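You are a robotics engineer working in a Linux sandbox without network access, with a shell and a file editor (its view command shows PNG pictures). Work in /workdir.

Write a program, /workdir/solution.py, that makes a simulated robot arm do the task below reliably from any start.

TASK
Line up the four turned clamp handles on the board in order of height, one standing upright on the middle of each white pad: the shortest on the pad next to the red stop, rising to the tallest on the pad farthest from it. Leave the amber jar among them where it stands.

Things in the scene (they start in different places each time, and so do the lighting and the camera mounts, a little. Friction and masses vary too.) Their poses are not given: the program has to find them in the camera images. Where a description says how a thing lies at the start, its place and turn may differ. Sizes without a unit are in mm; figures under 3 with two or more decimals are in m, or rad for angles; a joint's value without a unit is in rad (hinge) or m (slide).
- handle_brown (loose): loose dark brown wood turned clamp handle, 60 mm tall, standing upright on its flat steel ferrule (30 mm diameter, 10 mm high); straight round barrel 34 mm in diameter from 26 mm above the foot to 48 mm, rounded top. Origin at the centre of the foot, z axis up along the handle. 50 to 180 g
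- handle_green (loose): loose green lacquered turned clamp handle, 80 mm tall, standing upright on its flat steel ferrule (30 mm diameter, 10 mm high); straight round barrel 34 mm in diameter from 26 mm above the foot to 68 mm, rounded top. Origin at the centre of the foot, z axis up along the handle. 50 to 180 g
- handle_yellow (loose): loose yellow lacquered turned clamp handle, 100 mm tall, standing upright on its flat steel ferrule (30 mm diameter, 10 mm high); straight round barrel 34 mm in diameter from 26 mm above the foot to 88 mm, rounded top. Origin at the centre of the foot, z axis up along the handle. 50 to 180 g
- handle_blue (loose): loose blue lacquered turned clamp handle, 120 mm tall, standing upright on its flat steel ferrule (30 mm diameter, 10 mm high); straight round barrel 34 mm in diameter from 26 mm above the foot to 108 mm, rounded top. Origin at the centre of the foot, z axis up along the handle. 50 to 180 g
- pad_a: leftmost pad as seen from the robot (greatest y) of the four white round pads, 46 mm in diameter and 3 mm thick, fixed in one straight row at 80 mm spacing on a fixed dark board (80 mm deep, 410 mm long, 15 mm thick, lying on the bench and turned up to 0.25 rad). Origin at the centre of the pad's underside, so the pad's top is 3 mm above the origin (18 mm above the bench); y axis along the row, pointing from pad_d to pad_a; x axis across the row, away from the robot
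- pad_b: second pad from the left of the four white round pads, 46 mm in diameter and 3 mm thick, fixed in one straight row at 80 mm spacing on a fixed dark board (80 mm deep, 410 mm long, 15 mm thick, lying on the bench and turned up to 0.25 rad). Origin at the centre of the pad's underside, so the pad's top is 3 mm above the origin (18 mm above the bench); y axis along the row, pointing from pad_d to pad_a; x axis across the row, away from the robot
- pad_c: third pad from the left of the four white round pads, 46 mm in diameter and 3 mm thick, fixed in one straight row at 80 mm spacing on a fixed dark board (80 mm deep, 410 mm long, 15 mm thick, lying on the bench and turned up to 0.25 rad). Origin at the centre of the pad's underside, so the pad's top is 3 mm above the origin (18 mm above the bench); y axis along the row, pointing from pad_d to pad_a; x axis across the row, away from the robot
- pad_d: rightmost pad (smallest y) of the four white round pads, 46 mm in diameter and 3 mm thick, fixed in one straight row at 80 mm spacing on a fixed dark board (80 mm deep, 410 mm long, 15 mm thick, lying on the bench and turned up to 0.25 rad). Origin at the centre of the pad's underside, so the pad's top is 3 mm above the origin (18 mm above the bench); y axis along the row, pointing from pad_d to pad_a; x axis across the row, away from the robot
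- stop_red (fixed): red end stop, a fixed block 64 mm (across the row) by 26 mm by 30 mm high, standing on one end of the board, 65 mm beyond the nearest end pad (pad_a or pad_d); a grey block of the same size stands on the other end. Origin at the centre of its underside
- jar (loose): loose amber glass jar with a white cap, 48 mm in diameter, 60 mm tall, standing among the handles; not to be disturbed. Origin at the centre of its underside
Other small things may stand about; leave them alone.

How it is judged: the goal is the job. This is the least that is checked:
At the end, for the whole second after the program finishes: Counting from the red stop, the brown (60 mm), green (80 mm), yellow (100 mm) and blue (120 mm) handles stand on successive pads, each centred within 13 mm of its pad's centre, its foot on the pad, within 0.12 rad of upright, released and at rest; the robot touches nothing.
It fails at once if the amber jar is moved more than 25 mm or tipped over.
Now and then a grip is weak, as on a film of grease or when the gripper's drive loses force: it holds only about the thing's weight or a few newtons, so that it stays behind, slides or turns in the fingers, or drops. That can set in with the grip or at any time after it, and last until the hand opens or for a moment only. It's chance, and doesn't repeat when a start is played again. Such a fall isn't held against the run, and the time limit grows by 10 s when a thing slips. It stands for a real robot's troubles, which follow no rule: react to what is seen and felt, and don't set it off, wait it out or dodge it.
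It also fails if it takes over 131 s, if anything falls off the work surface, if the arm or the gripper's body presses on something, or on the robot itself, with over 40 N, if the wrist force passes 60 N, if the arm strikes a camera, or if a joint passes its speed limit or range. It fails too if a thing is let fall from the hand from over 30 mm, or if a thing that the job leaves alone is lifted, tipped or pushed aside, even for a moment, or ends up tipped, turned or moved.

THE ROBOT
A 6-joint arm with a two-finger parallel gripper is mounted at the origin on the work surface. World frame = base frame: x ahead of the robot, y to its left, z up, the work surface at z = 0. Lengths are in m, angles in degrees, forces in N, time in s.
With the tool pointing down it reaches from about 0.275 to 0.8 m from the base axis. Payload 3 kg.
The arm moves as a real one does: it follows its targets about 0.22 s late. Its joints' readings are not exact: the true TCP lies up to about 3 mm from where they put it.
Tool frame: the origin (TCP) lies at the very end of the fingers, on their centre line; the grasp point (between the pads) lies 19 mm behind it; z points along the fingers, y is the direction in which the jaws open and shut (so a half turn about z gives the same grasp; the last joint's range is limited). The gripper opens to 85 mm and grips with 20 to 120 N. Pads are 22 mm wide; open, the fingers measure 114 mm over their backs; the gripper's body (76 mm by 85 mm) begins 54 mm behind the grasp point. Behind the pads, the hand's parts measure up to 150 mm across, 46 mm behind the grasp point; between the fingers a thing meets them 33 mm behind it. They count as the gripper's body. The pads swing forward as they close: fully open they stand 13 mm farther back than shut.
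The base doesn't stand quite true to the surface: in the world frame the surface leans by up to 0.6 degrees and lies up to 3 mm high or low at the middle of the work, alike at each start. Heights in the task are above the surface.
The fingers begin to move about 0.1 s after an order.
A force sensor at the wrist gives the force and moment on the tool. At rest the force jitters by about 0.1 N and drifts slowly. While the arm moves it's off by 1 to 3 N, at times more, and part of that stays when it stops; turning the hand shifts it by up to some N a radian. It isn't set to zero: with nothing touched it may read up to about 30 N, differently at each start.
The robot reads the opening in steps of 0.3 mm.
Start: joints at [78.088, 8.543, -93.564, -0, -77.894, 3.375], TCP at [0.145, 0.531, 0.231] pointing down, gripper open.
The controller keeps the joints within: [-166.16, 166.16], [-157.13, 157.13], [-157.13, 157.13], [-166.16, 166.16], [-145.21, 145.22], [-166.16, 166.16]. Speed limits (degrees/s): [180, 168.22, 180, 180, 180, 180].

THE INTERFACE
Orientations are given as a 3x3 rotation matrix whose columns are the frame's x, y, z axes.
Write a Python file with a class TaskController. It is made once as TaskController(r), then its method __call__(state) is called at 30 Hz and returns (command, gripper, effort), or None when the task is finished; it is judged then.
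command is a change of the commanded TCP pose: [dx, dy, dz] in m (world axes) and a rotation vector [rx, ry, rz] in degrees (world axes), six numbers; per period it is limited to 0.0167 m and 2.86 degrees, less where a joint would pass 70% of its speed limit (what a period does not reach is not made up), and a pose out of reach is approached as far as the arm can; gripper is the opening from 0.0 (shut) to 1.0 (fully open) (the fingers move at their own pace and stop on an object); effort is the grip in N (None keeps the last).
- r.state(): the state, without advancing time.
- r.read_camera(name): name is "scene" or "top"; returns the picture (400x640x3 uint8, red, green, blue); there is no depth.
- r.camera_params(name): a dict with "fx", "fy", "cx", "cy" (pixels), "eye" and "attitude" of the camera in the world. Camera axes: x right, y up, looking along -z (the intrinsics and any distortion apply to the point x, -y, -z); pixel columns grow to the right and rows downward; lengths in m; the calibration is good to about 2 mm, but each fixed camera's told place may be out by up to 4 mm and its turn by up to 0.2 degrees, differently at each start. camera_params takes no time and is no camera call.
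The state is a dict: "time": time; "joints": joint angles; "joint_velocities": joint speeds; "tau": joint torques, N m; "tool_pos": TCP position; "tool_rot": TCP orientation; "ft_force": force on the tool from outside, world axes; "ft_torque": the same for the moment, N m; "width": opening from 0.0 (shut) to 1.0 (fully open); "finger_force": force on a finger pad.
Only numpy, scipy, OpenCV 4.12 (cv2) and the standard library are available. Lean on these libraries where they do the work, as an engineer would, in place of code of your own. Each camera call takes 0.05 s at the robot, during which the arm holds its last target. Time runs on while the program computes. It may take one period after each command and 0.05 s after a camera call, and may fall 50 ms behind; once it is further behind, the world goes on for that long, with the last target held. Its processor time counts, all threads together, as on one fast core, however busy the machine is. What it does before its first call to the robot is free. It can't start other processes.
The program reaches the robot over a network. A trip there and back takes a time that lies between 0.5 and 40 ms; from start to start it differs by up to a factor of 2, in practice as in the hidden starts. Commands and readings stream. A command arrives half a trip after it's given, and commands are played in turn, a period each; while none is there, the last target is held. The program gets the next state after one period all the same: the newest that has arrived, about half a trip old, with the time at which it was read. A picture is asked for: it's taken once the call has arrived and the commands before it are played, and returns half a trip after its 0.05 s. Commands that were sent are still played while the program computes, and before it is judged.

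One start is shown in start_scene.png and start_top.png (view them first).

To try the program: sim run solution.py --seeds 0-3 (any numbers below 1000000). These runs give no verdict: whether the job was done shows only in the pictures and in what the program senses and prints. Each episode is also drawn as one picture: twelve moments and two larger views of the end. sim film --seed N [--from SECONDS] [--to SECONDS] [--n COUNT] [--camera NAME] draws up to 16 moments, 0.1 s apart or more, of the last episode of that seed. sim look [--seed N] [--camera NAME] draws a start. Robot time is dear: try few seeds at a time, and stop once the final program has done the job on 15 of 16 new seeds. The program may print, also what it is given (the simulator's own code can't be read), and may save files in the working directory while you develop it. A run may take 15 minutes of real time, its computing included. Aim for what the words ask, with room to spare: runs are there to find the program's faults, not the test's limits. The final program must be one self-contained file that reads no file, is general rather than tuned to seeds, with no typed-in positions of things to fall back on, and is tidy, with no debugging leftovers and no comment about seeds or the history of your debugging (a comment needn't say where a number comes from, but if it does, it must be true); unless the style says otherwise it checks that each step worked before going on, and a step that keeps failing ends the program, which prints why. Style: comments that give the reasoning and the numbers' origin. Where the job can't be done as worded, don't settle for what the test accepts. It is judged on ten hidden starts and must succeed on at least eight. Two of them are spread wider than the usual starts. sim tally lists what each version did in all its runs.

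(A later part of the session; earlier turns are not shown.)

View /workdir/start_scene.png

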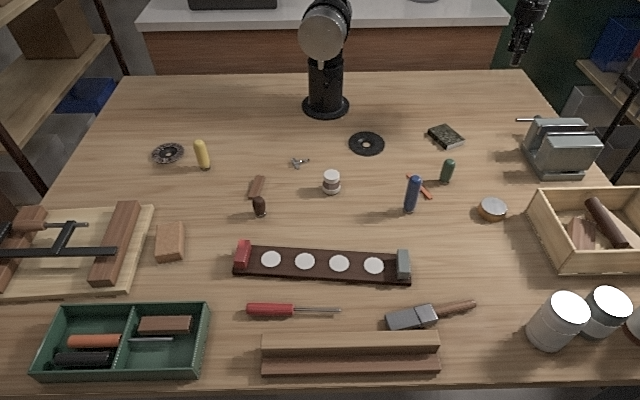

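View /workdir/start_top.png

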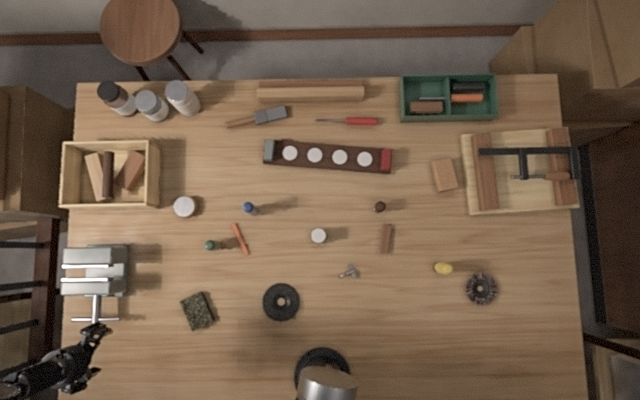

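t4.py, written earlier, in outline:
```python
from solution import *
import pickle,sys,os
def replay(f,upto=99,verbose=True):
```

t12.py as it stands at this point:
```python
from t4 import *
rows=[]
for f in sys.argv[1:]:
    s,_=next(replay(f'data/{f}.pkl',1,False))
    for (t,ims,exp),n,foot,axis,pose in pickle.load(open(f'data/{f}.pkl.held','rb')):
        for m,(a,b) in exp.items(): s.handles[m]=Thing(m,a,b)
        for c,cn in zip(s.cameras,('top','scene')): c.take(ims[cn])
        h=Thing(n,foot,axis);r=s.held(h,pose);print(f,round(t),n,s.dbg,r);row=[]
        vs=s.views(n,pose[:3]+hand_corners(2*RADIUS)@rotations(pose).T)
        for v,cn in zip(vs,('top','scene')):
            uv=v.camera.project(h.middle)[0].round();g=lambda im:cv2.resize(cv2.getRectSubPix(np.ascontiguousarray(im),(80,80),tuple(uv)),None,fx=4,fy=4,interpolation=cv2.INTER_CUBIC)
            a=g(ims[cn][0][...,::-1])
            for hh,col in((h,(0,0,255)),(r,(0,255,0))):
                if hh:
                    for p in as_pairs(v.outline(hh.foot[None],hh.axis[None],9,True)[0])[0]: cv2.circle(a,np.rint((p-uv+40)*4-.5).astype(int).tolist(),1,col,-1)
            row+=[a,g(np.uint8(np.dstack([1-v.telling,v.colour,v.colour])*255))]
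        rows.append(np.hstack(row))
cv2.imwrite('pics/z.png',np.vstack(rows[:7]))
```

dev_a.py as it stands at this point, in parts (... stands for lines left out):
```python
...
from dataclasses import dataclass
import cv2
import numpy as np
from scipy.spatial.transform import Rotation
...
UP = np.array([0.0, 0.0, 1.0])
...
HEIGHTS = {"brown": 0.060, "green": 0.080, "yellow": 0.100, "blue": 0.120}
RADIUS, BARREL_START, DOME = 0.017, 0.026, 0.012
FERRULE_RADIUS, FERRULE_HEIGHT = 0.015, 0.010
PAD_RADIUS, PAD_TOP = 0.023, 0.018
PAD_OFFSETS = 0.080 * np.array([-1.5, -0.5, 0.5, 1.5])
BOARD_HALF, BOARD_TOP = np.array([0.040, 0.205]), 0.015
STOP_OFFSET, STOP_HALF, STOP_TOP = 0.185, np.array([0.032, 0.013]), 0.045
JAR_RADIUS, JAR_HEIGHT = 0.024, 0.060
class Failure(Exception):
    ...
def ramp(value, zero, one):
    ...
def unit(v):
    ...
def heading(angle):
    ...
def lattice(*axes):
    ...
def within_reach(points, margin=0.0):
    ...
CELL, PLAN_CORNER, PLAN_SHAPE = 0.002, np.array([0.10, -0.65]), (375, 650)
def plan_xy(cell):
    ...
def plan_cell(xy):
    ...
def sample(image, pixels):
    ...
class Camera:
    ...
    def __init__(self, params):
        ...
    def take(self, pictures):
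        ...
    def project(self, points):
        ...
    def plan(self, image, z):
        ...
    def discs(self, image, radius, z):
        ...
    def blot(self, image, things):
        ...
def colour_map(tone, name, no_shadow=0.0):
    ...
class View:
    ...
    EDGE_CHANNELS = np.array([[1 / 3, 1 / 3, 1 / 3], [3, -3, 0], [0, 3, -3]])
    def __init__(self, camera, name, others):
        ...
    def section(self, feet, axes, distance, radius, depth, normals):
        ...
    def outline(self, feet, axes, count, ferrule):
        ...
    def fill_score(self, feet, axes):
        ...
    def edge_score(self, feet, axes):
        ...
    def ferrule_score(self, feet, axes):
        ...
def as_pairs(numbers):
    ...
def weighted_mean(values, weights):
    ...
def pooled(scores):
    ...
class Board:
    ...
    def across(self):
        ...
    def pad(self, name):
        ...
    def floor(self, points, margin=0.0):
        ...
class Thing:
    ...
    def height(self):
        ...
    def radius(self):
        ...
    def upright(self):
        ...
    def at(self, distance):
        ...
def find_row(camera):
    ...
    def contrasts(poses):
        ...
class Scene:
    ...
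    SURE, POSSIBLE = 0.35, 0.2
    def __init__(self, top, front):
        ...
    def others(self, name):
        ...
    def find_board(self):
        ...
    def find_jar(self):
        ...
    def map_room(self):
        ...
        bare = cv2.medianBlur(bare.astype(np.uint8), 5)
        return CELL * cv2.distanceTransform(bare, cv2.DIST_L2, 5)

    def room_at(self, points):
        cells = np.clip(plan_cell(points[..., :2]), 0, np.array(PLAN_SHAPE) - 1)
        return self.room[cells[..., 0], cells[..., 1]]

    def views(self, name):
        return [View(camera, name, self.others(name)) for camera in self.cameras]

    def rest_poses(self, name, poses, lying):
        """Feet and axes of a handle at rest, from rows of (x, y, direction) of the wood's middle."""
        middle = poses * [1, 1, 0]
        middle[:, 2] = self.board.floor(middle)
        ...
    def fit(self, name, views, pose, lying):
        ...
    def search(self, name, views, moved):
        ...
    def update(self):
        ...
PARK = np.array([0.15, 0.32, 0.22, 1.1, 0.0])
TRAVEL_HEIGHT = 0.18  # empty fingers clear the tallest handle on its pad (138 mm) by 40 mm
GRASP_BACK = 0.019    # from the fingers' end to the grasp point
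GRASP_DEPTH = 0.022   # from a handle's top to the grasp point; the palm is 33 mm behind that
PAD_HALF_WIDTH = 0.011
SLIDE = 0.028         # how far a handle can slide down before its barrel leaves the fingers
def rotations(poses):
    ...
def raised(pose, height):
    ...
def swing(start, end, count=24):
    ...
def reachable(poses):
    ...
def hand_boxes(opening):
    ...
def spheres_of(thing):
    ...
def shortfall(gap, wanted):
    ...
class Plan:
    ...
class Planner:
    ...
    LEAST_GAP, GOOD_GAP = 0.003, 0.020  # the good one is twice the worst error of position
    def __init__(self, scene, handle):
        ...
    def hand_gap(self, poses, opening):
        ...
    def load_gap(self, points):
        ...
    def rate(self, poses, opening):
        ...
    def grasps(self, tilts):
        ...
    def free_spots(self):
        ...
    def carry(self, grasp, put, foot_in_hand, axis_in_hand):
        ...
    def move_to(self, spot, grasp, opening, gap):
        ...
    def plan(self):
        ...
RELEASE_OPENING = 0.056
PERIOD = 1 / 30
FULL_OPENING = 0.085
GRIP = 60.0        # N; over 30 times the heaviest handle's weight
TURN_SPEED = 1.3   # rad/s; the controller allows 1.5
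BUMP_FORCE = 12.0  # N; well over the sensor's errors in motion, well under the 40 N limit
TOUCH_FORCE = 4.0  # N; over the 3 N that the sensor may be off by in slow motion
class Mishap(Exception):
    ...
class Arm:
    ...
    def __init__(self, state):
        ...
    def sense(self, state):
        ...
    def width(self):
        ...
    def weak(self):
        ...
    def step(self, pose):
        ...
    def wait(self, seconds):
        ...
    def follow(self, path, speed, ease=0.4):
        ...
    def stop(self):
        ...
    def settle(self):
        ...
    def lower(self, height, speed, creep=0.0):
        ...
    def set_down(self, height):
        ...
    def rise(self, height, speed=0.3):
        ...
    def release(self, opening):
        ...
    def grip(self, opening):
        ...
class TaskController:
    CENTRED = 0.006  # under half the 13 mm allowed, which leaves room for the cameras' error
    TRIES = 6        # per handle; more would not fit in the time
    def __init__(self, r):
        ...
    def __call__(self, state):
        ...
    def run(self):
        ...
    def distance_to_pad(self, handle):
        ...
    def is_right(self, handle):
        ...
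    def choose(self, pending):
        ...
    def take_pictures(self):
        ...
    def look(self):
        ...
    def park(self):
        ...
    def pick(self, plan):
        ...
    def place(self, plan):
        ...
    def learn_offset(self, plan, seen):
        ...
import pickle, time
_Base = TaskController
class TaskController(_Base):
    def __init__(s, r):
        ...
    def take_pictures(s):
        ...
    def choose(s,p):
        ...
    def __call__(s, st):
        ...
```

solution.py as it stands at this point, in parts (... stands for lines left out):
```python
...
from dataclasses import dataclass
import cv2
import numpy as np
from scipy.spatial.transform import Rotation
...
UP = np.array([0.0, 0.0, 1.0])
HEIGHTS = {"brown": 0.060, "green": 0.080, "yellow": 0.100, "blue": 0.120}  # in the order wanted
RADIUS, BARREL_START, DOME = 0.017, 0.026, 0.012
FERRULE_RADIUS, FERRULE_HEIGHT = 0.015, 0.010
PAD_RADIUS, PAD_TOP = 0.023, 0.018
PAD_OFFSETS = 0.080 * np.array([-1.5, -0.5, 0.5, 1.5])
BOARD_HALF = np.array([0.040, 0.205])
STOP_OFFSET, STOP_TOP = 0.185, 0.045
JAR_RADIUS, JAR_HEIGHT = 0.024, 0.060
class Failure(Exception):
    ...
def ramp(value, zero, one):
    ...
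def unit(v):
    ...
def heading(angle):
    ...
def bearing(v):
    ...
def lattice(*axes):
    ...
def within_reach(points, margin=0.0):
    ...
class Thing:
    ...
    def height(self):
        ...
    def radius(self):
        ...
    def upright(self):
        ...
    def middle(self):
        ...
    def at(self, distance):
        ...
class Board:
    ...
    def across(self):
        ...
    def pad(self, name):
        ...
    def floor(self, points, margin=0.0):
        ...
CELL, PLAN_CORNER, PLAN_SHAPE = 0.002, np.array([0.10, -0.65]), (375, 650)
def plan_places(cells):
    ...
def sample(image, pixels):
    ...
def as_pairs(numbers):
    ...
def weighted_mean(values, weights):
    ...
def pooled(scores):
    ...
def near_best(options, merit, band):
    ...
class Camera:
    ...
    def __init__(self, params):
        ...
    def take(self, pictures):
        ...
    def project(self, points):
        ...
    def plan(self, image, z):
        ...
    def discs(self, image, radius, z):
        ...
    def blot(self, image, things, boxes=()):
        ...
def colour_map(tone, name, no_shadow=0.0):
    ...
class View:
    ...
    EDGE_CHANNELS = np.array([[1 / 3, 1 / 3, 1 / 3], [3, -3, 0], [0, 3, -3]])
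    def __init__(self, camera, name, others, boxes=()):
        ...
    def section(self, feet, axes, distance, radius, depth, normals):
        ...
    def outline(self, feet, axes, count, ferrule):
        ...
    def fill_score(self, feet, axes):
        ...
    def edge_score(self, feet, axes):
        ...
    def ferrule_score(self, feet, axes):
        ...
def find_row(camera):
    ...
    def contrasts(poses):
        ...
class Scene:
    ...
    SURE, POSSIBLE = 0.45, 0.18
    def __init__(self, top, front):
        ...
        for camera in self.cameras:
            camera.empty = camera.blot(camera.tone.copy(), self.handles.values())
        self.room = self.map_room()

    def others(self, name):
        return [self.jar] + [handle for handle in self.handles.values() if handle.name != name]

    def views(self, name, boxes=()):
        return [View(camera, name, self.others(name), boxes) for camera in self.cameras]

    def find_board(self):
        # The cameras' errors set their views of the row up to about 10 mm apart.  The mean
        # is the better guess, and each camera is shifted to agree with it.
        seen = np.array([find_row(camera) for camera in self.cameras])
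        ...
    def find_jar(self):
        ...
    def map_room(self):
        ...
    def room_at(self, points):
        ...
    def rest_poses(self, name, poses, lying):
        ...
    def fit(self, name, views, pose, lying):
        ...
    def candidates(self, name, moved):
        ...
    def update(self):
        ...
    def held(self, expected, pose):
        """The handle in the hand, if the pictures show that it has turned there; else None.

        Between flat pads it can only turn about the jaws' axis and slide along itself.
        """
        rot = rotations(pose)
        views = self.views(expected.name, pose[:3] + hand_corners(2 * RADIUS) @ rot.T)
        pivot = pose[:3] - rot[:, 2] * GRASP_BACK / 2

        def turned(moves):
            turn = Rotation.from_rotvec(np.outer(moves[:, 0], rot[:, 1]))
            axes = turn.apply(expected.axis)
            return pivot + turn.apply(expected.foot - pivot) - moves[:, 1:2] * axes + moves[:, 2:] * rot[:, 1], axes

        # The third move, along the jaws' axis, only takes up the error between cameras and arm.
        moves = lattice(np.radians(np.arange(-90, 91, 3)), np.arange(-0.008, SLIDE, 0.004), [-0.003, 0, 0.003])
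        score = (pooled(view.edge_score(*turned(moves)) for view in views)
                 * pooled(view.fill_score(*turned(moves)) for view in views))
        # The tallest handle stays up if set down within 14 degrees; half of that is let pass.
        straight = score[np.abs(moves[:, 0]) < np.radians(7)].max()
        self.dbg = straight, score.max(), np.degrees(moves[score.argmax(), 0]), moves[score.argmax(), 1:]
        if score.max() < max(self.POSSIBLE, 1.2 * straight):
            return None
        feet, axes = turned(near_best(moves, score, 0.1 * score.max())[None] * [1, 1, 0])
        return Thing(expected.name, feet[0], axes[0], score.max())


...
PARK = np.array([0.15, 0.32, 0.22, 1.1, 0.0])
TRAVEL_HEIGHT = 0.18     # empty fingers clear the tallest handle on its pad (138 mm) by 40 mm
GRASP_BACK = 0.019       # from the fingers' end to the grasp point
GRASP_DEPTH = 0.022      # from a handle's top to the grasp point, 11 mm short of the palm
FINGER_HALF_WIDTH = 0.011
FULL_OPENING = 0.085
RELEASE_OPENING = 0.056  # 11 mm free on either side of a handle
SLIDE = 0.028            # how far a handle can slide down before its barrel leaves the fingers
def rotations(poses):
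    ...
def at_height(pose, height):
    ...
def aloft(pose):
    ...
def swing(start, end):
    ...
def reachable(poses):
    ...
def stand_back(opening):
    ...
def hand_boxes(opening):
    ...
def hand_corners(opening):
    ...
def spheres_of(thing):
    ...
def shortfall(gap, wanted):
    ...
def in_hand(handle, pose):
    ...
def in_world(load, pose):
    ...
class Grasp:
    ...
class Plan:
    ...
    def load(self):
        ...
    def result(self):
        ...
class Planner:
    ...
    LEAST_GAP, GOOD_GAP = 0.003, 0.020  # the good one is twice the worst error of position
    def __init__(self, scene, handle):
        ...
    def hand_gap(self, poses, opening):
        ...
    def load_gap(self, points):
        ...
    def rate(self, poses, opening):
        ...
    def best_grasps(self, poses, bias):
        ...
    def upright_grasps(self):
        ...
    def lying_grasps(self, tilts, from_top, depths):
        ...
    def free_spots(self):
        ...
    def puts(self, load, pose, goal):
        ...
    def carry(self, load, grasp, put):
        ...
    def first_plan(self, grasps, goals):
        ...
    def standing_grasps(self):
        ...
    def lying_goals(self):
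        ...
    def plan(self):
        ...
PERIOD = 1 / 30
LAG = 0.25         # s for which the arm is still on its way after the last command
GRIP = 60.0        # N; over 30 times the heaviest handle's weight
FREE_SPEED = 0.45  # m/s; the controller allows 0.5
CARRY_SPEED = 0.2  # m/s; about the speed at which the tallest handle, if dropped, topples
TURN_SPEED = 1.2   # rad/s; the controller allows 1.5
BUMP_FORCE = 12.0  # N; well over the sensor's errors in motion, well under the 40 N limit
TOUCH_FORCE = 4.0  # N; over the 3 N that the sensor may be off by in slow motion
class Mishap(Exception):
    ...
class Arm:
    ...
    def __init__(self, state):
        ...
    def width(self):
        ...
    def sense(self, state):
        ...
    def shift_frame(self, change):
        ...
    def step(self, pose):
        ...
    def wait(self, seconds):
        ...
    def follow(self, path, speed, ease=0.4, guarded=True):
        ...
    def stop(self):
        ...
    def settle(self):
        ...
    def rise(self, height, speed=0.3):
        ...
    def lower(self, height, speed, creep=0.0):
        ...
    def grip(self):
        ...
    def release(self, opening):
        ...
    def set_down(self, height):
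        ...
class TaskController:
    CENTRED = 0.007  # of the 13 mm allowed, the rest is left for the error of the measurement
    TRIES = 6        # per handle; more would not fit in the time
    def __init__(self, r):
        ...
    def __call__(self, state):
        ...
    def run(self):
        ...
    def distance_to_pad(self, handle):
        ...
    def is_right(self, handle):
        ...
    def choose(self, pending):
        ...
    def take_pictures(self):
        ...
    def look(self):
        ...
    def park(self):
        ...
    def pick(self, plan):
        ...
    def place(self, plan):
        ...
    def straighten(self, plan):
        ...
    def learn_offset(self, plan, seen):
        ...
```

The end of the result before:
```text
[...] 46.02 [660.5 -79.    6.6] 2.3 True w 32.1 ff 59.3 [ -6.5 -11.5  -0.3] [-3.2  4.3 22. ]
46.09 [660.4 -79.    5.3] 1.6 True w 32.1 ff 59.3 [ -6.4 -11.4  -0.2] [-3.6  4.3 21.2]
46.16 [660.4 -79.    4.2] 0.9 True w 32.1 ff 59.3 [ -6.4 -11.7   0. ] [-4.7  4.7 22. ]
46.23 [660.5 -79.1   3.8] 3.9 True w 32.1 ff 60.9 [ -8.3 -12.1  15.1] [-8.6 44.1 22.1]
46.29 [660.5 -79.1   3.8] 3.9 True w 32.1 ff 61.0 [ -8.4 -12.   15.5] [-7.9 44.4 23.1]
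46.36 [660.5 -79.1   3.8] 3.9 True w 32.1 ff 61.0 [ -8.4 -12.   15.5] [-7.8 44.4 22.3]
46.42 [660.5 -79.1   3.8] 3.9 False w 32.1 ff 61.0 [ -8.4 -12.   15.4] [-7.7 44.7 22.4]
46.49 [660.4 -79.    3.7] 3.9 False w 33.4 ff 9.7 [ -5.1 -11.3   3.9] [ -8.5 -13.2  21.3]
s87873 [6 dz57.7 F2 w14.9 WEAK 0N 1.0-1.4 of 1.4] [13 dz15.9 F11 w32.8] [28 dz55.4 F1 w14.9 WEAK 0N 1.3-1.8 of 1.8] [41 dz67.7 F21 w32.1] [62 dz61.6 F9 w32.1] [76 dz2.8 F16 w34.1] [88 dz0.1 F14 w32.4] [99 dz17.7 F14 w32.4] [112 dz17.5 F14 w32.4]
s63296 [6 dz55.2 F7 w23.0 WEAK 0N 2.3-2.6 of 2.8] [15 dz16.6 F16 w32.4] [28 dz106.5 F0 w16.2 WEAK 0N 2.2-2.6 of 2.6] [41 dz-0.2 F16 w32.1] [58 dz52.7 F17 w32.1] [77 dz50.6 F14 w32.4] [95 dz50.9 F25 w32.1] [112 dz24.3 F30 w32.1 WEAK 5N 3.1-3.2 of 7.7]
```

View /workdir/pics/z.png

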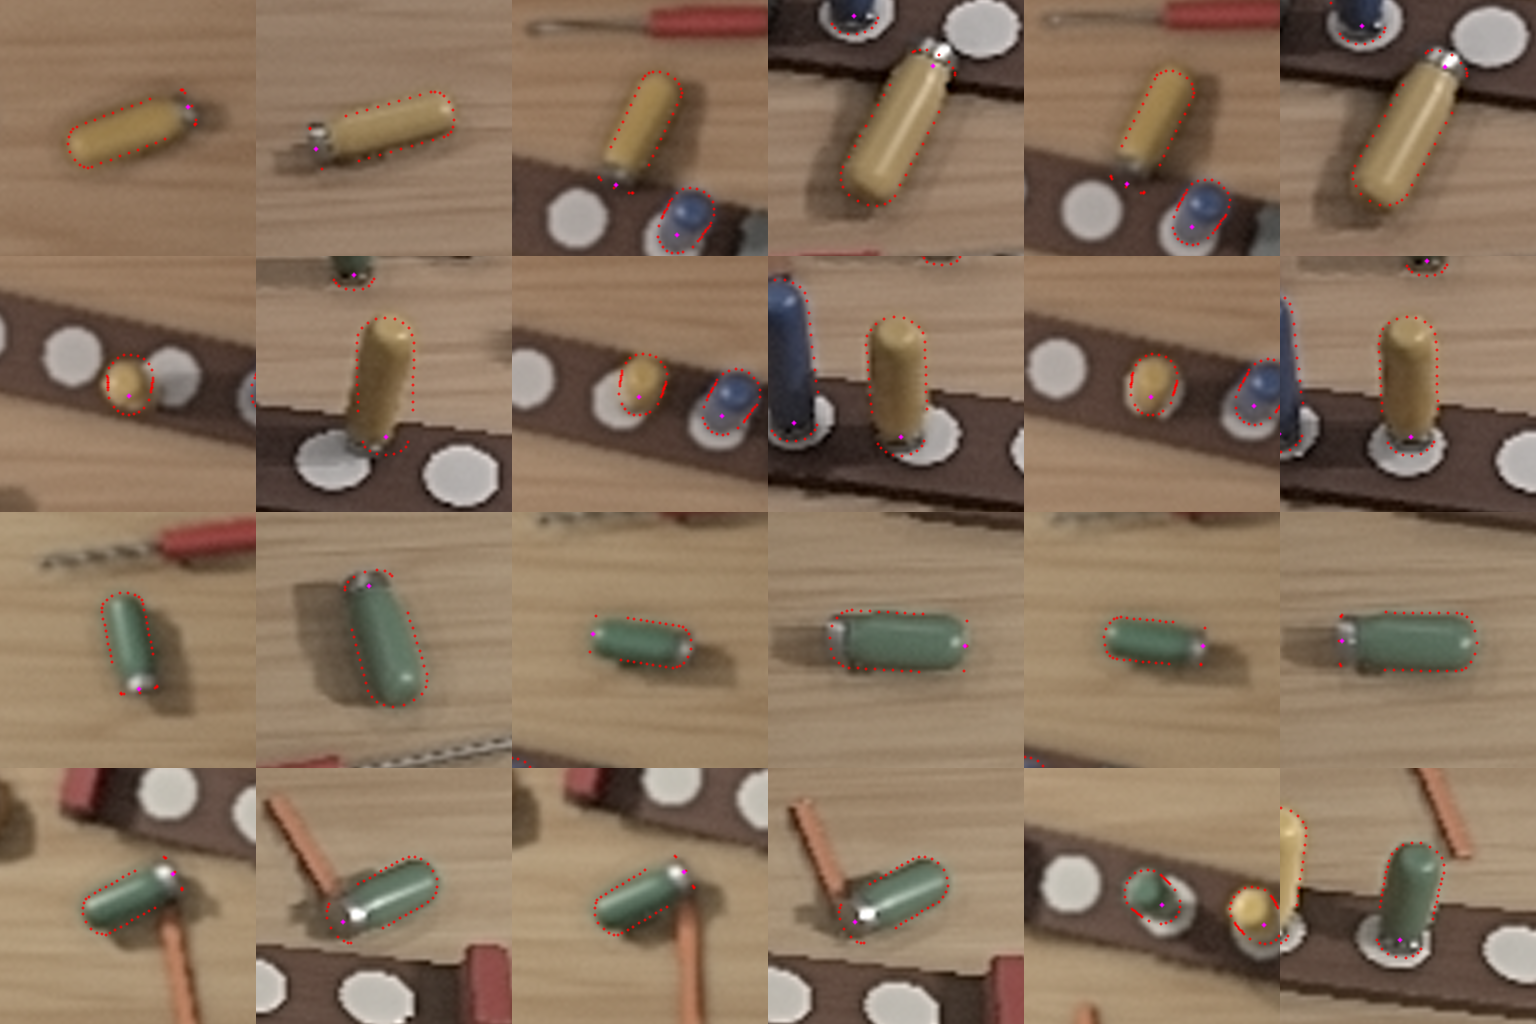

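```bash
cd /workdir; cat > t14.py <<'E'
from t4 import *
# true directions read from the pictures
cases=[('r4',2,'blue',84),('r4',5,'blue',84),('r4',14,'blue',-98),('r41892',2,'blue',-99),('r44904',2,'yellow',155),('r4',2,'brown',122),('r41892',2,'brown',121),('r61351',2,'brown',99)]
for f,n,tr in (('s87873','yellow',(111,-25)),('s63296','green',(12,86,121)),('s53380','blue',(-79,))):
    seen=[]
    for k,(s,_) in enumerate(replay(f'data/{f}.pkl',14,False)):
        h=s.handles[n]
        if not h.upright and sum(np.linalg.norm(h.middle-m)<.02 for m in seen)<2:
            seen.append(h.middle);cases.append((f,k+1,n,max(tr,key=lambda a:abs(heading(np.radians(a))@h.axis))))
for f,k,n,a in cases:
    for s,ims in replay(f'data/{f}.pkl',k,False): pass
    h=s.handles[n];vs=s.views(n);H=h.height;ax=h.axis*np.sign(h.axis@heading(np.radians(a)));m=h.at(H/2+.005)
    A,B=(s.fit(n,vs,np.r_[m[:2],bearing(ax*g)],True) for g in (1,-1));mid=(A.middle+B.middle)/2;out=[]
    for v in vs:
        E=cv2.transform(v.camera.tone,View.EDGE_CHANNELS)
        def patch(ss,ang):
            g=lattice(ss,ang);side=np.cross(ax,UP);eye=unit(v.camera.eye-mid);up=unit(eye-ax*(eye@ax));side=np.cross(ax,up)
            return sample(E,v.camera.project(mid+g[:,:1]*ax+.0145*(np.cos(g[:,1:])*up+np.sin(g[:,1:])*side))[0][None])[0]
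        ang=np.linspace(-.75,.75,7);ss=H/2-np.array([.004,.006,.008])
        ref=patch(np.linspace(-.005,H/2-.016,3),ang).reshape(3,7,3).mean(0)
        d=[np.linalg.norm(patch(g*ss,ang).reshape(3,7,3)-ref,axis=2) for g in(-1,1)]
        dh=[np.linalg.norm((patch(g*ss,ang).reshape(3,7,3)-ref)[...,1:],axis=2) for g in(-1,1)]
        out.append([np.median(d[0])-np.median(d[1]),d[0].mean()-d[1].mean(),np.median(dh[0])-np.median(dh[1])])
    print(f,k,n.ljust(6),'score diff %.2f'%(A.score-B.score),'shift %.0f'%(1e3*(B.middle-A.middle)@ax),np.round(out,2).tolist())
E
python3 t14.py
sed -i 's/views = self.views(expected.name, pose\[:3\] + hand_corners(2 \* RADIUS) @ rot.T)/views = self.views(expected.name)/' solution.py; sed -i 's/vs=s.views(n,.*/vs=s.views(n)/' t12.py; python3 t12.py s63296 s87873
```

View /workdir/pics/z.png

```text
r4 2 blue   score diff -0.04 shift 1 [[-0.09000000357627869, -0.05999999865889549, -0.07000000029802322], [0.17000000178813934, 0.15000000596046448, 0.23000000417232513]]
r4 5 blue   score diff -0.03 shift 1 [[-0.05000000074505806, -0.03999999910593033, -0.05000000074505806], [0.11999999731779099, 0.12999999523162842, 0.23000000417232513]]
r4 14 blue   score diff 0.17 shift -0 [[0.44999998807907104, 0.41999998688697815, 0.5299999713897705], [0.14000000059604645, 0.12999999523162842, 0.20999999344348907]]
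r41892 2 blue   score diff 0.30 shift 0 [[0.23999999463558197, 0.23999999463558197, 0.1899999976158142], [0.14000000059604645, 0.12999999523162842, -0.019999999552965164]]
r44904 2 yellow score diff 0.13 shift 10 [[0.14000000059604645, 0.05999999865889549, 0.1599999964237213], [0.20999999344348907, 0.20999999344348907, 0.17000000178813934]]
r4 2 brown  score diff 0.18 shift 13 [[-0.4099999964237213, -0.3700000047683716, -0.10000000149011612], [-0.25999999046325684, -0.17000000178813934, 0.019999999552965164]]
r41892 2 brown  score diff 0.21 shift 5 [[-0.11999999731779099, -0.11999999731779099, 0.12999999523162842], [-0.1599999964237213, -0.10000000149011612, 0.1599999964237213]]
r61351 2 brown  score diff 0.30 shift 14 [[-0.30000001192092896, -0.3100000023841858, 0.09000000357627869], [-0.4300000071525574, -0.4300000071525574, -0.09000000357627869]]
s87873 4 yellow score diff 0.22 shift 4 [[0.5199999809265137, 0.49000000953674316, 0.5099999904632568], [0.20000000298023224, 0.2199999988079071, 0.14000000059604645]]
s87873 5 yellow score diff 0.23 shift 6 [[0.4300000071525574, 0.46000000834465027, 0.4300000071525574], [0.10999999940395355, 0.14000000059604645, 0.019999999552965164]]
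s87873 6 yellow score diff 0.14 shift 16 [[-0.03999999910593033, -0.05999999865889549, -0.07999999821186066], [-0.4099999964237213, -0.46000000834465027, -0.18000000715255737]]
s87873 7 yellow score diff 0.17 shift 12 [[0.2800000011920929, 0.27000001072883606, 0.23000000417232513], [-0.12999999523162842, -0.1599999964237213, 0.05000000074505806]]
s63296 4 green  score diff 0.09 shift -1 [[0.05000000074505806, 0.019999999552965164, 0.0], [0.5400000214576721, 0.4699999988079071, 0.5199999809265137]]
s63296 5 green  score diff 0.10 shift -1 [[0.05999999865889549, 0.03999999910593033, -0.019999999552965164], [0.5600000023841858, 0.5, 0.550000011920929]]
s63296 6 green  score diff 0.00 shift 0 [[0.3700000047683716, 0.3499999940395355, 0.38999998569488525], [0.5, 0.44999998807907104, 0.49000000953674316]]
s63296 7 green  score diff 0.04 shift 0 [[0.28999999165534973, 0.27000001072883606, 0.28999999165534973], [0.41999998688697815, 0.36000001430511475, 0.3799999952316284]]
s63296 8 green  score diff 0.26 shift -2 [[0.2800000011920929, 0.1899999976158142, 0.09000000357627869], [0.12999999523162842, 0.12999999523162842, 0.05999999865889549]]
s63296 9 green  score diff 0.24 shift -2 [[0.28999999165534973, 0.20999999344348907, 0.14000000059604645], [0.12999999523162842, 0.12999999523162842, 0.05000000074505806]]
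s53380 2 blue   score diff 0.16 shift 0 [[0.10999999940395355, 0.11999999731779099, 0.11999999731779099], [0.25, 0.33000001311302185, 0.3400000035762787]]
s53380 3 blue   score diff 0.16 shift 0 [[0.10999999940395355, 0.11999999731779099, 0.12999999523162842], [0.25999999046325684, 0.3700000047683716, 0.30000001192092896]]
s63296 64 green (np.float32(0.4372817), np.float32(0.5569666), np.float64(-24.000000000000004), array([-0.004, -0.003])) Thing(name='green', foot=array([0.558, 0.188, 0.063]), axis=array([ 0.243, -0.34 ,  0.908]), score=np.float32(0.5569666))
s63296 82 green (np.float32(0.44858187), np.float32(0.52279836), np.float64(-21.0), array([-0.008, -0.003])) None
s63296 100 green (np.float32(0.536557), np.float32(0.536557), np.float64(0.0), array([ 0.008, -0.003])) None
s63296 118 brown (np.float32(0.37482995), np.float32(0.37482995), np.float64(3.0000000000000004), array([0.004, 0.   ])) None
s87873 47 yellow (np.float32(0.322017), np.float32(0.3314905), np.float64(-9.0), array([0.008, 0.   ])) None
s87873 65 yellow (np.float32(0.3050087), np.float32(0.3050087), np.float64(6.000000000000001), array([-0.008, -0.003])) None
```

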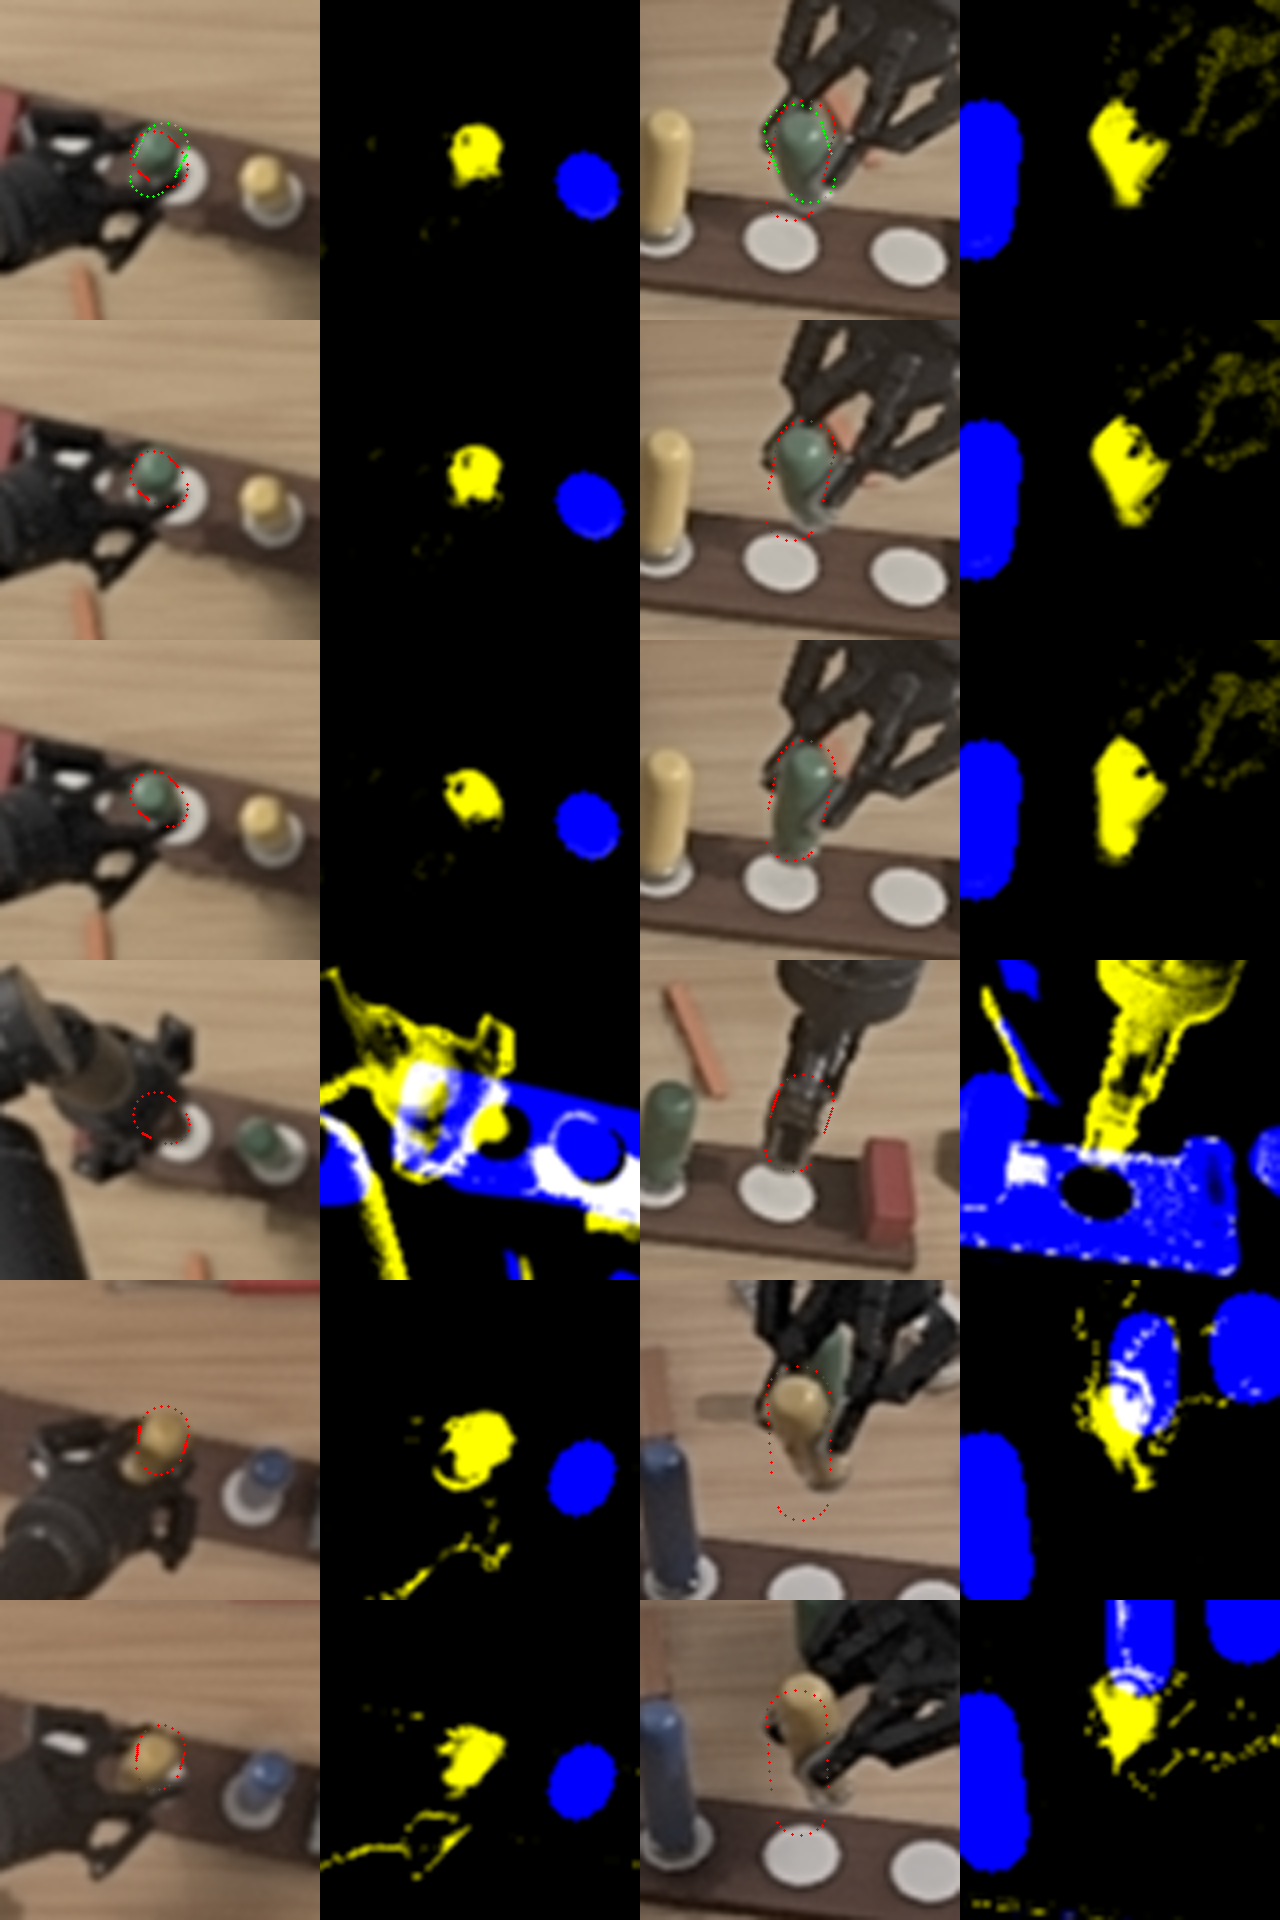

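```bash
cd /workdir; python3 - <<'E'
s=open('solution.py').read()
s=s.replace("""        views = self.views(expected.name)
        pivot""","""        views = []
        for camera in self.cameras:
            # What can hide it is the finger on the camera's side: the hand's boxes, cut off at the pad.
            side = np.sign((camera.eye - pose[:3]) @ rot[:, 1])
            finger = hand_corners(2 * RADIUS)[:3]
            finger[..., 1] = side * np.maximum(finger[..., 1] - 0.005, RADIUS)
            views.append(View(camera, expected.name, [], pose[:3] + finger @ rot.T))
        pivot""")
s=s.replace("""    def views(self, name, boxes=()):
        return [View(camera, name, self.others(name), boxes) for camera in self.cameras]""","""    def views(self, name):
        return [View(camera, name, self.others(name)) for camera in self.cameras]""")
s=s.replace("np.arange(-0.008, SLIDE, 0.004)","np.arange(-0.012, SLIDE, 0.004)")
open('solution.py','w').write(s)
E
python3 t12.py s63296 s87873 | cut -c1-150
```

```text
s63296 64 green (np.float32(0.447675), np.float32(0.61225814), np.float64(-24.000000000000004), array([-0.004, -0.003])) Thing(name='green', foot=arra
s63296 82 green (np.float32(0.47409195), np.float32(0.5659178), np.float64(-27.0), array([ 0.   , -0.003])) None
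s63296 100 green (np.float32(0.57493687), np.float32(0.5758054), np.float64(-9.0), array([ 0.012, -0.003])) None
s63296 118 brown (np.float32(0.31720203), np.float32(0.33890572), np.float64(33.0), array([-0.012, -0.003])) None
s87873 47 yellow (np.float32(0.34618866), np.float32(0.34618866), np.float64(-6.000000000000001), array([0.008, 0.   ])) None
s87873 65 yellow (np.float32(0.3197712), np.float32(0.33324498), np.float64(12.000000000000002), array([-0.008,  0.003])) None
```

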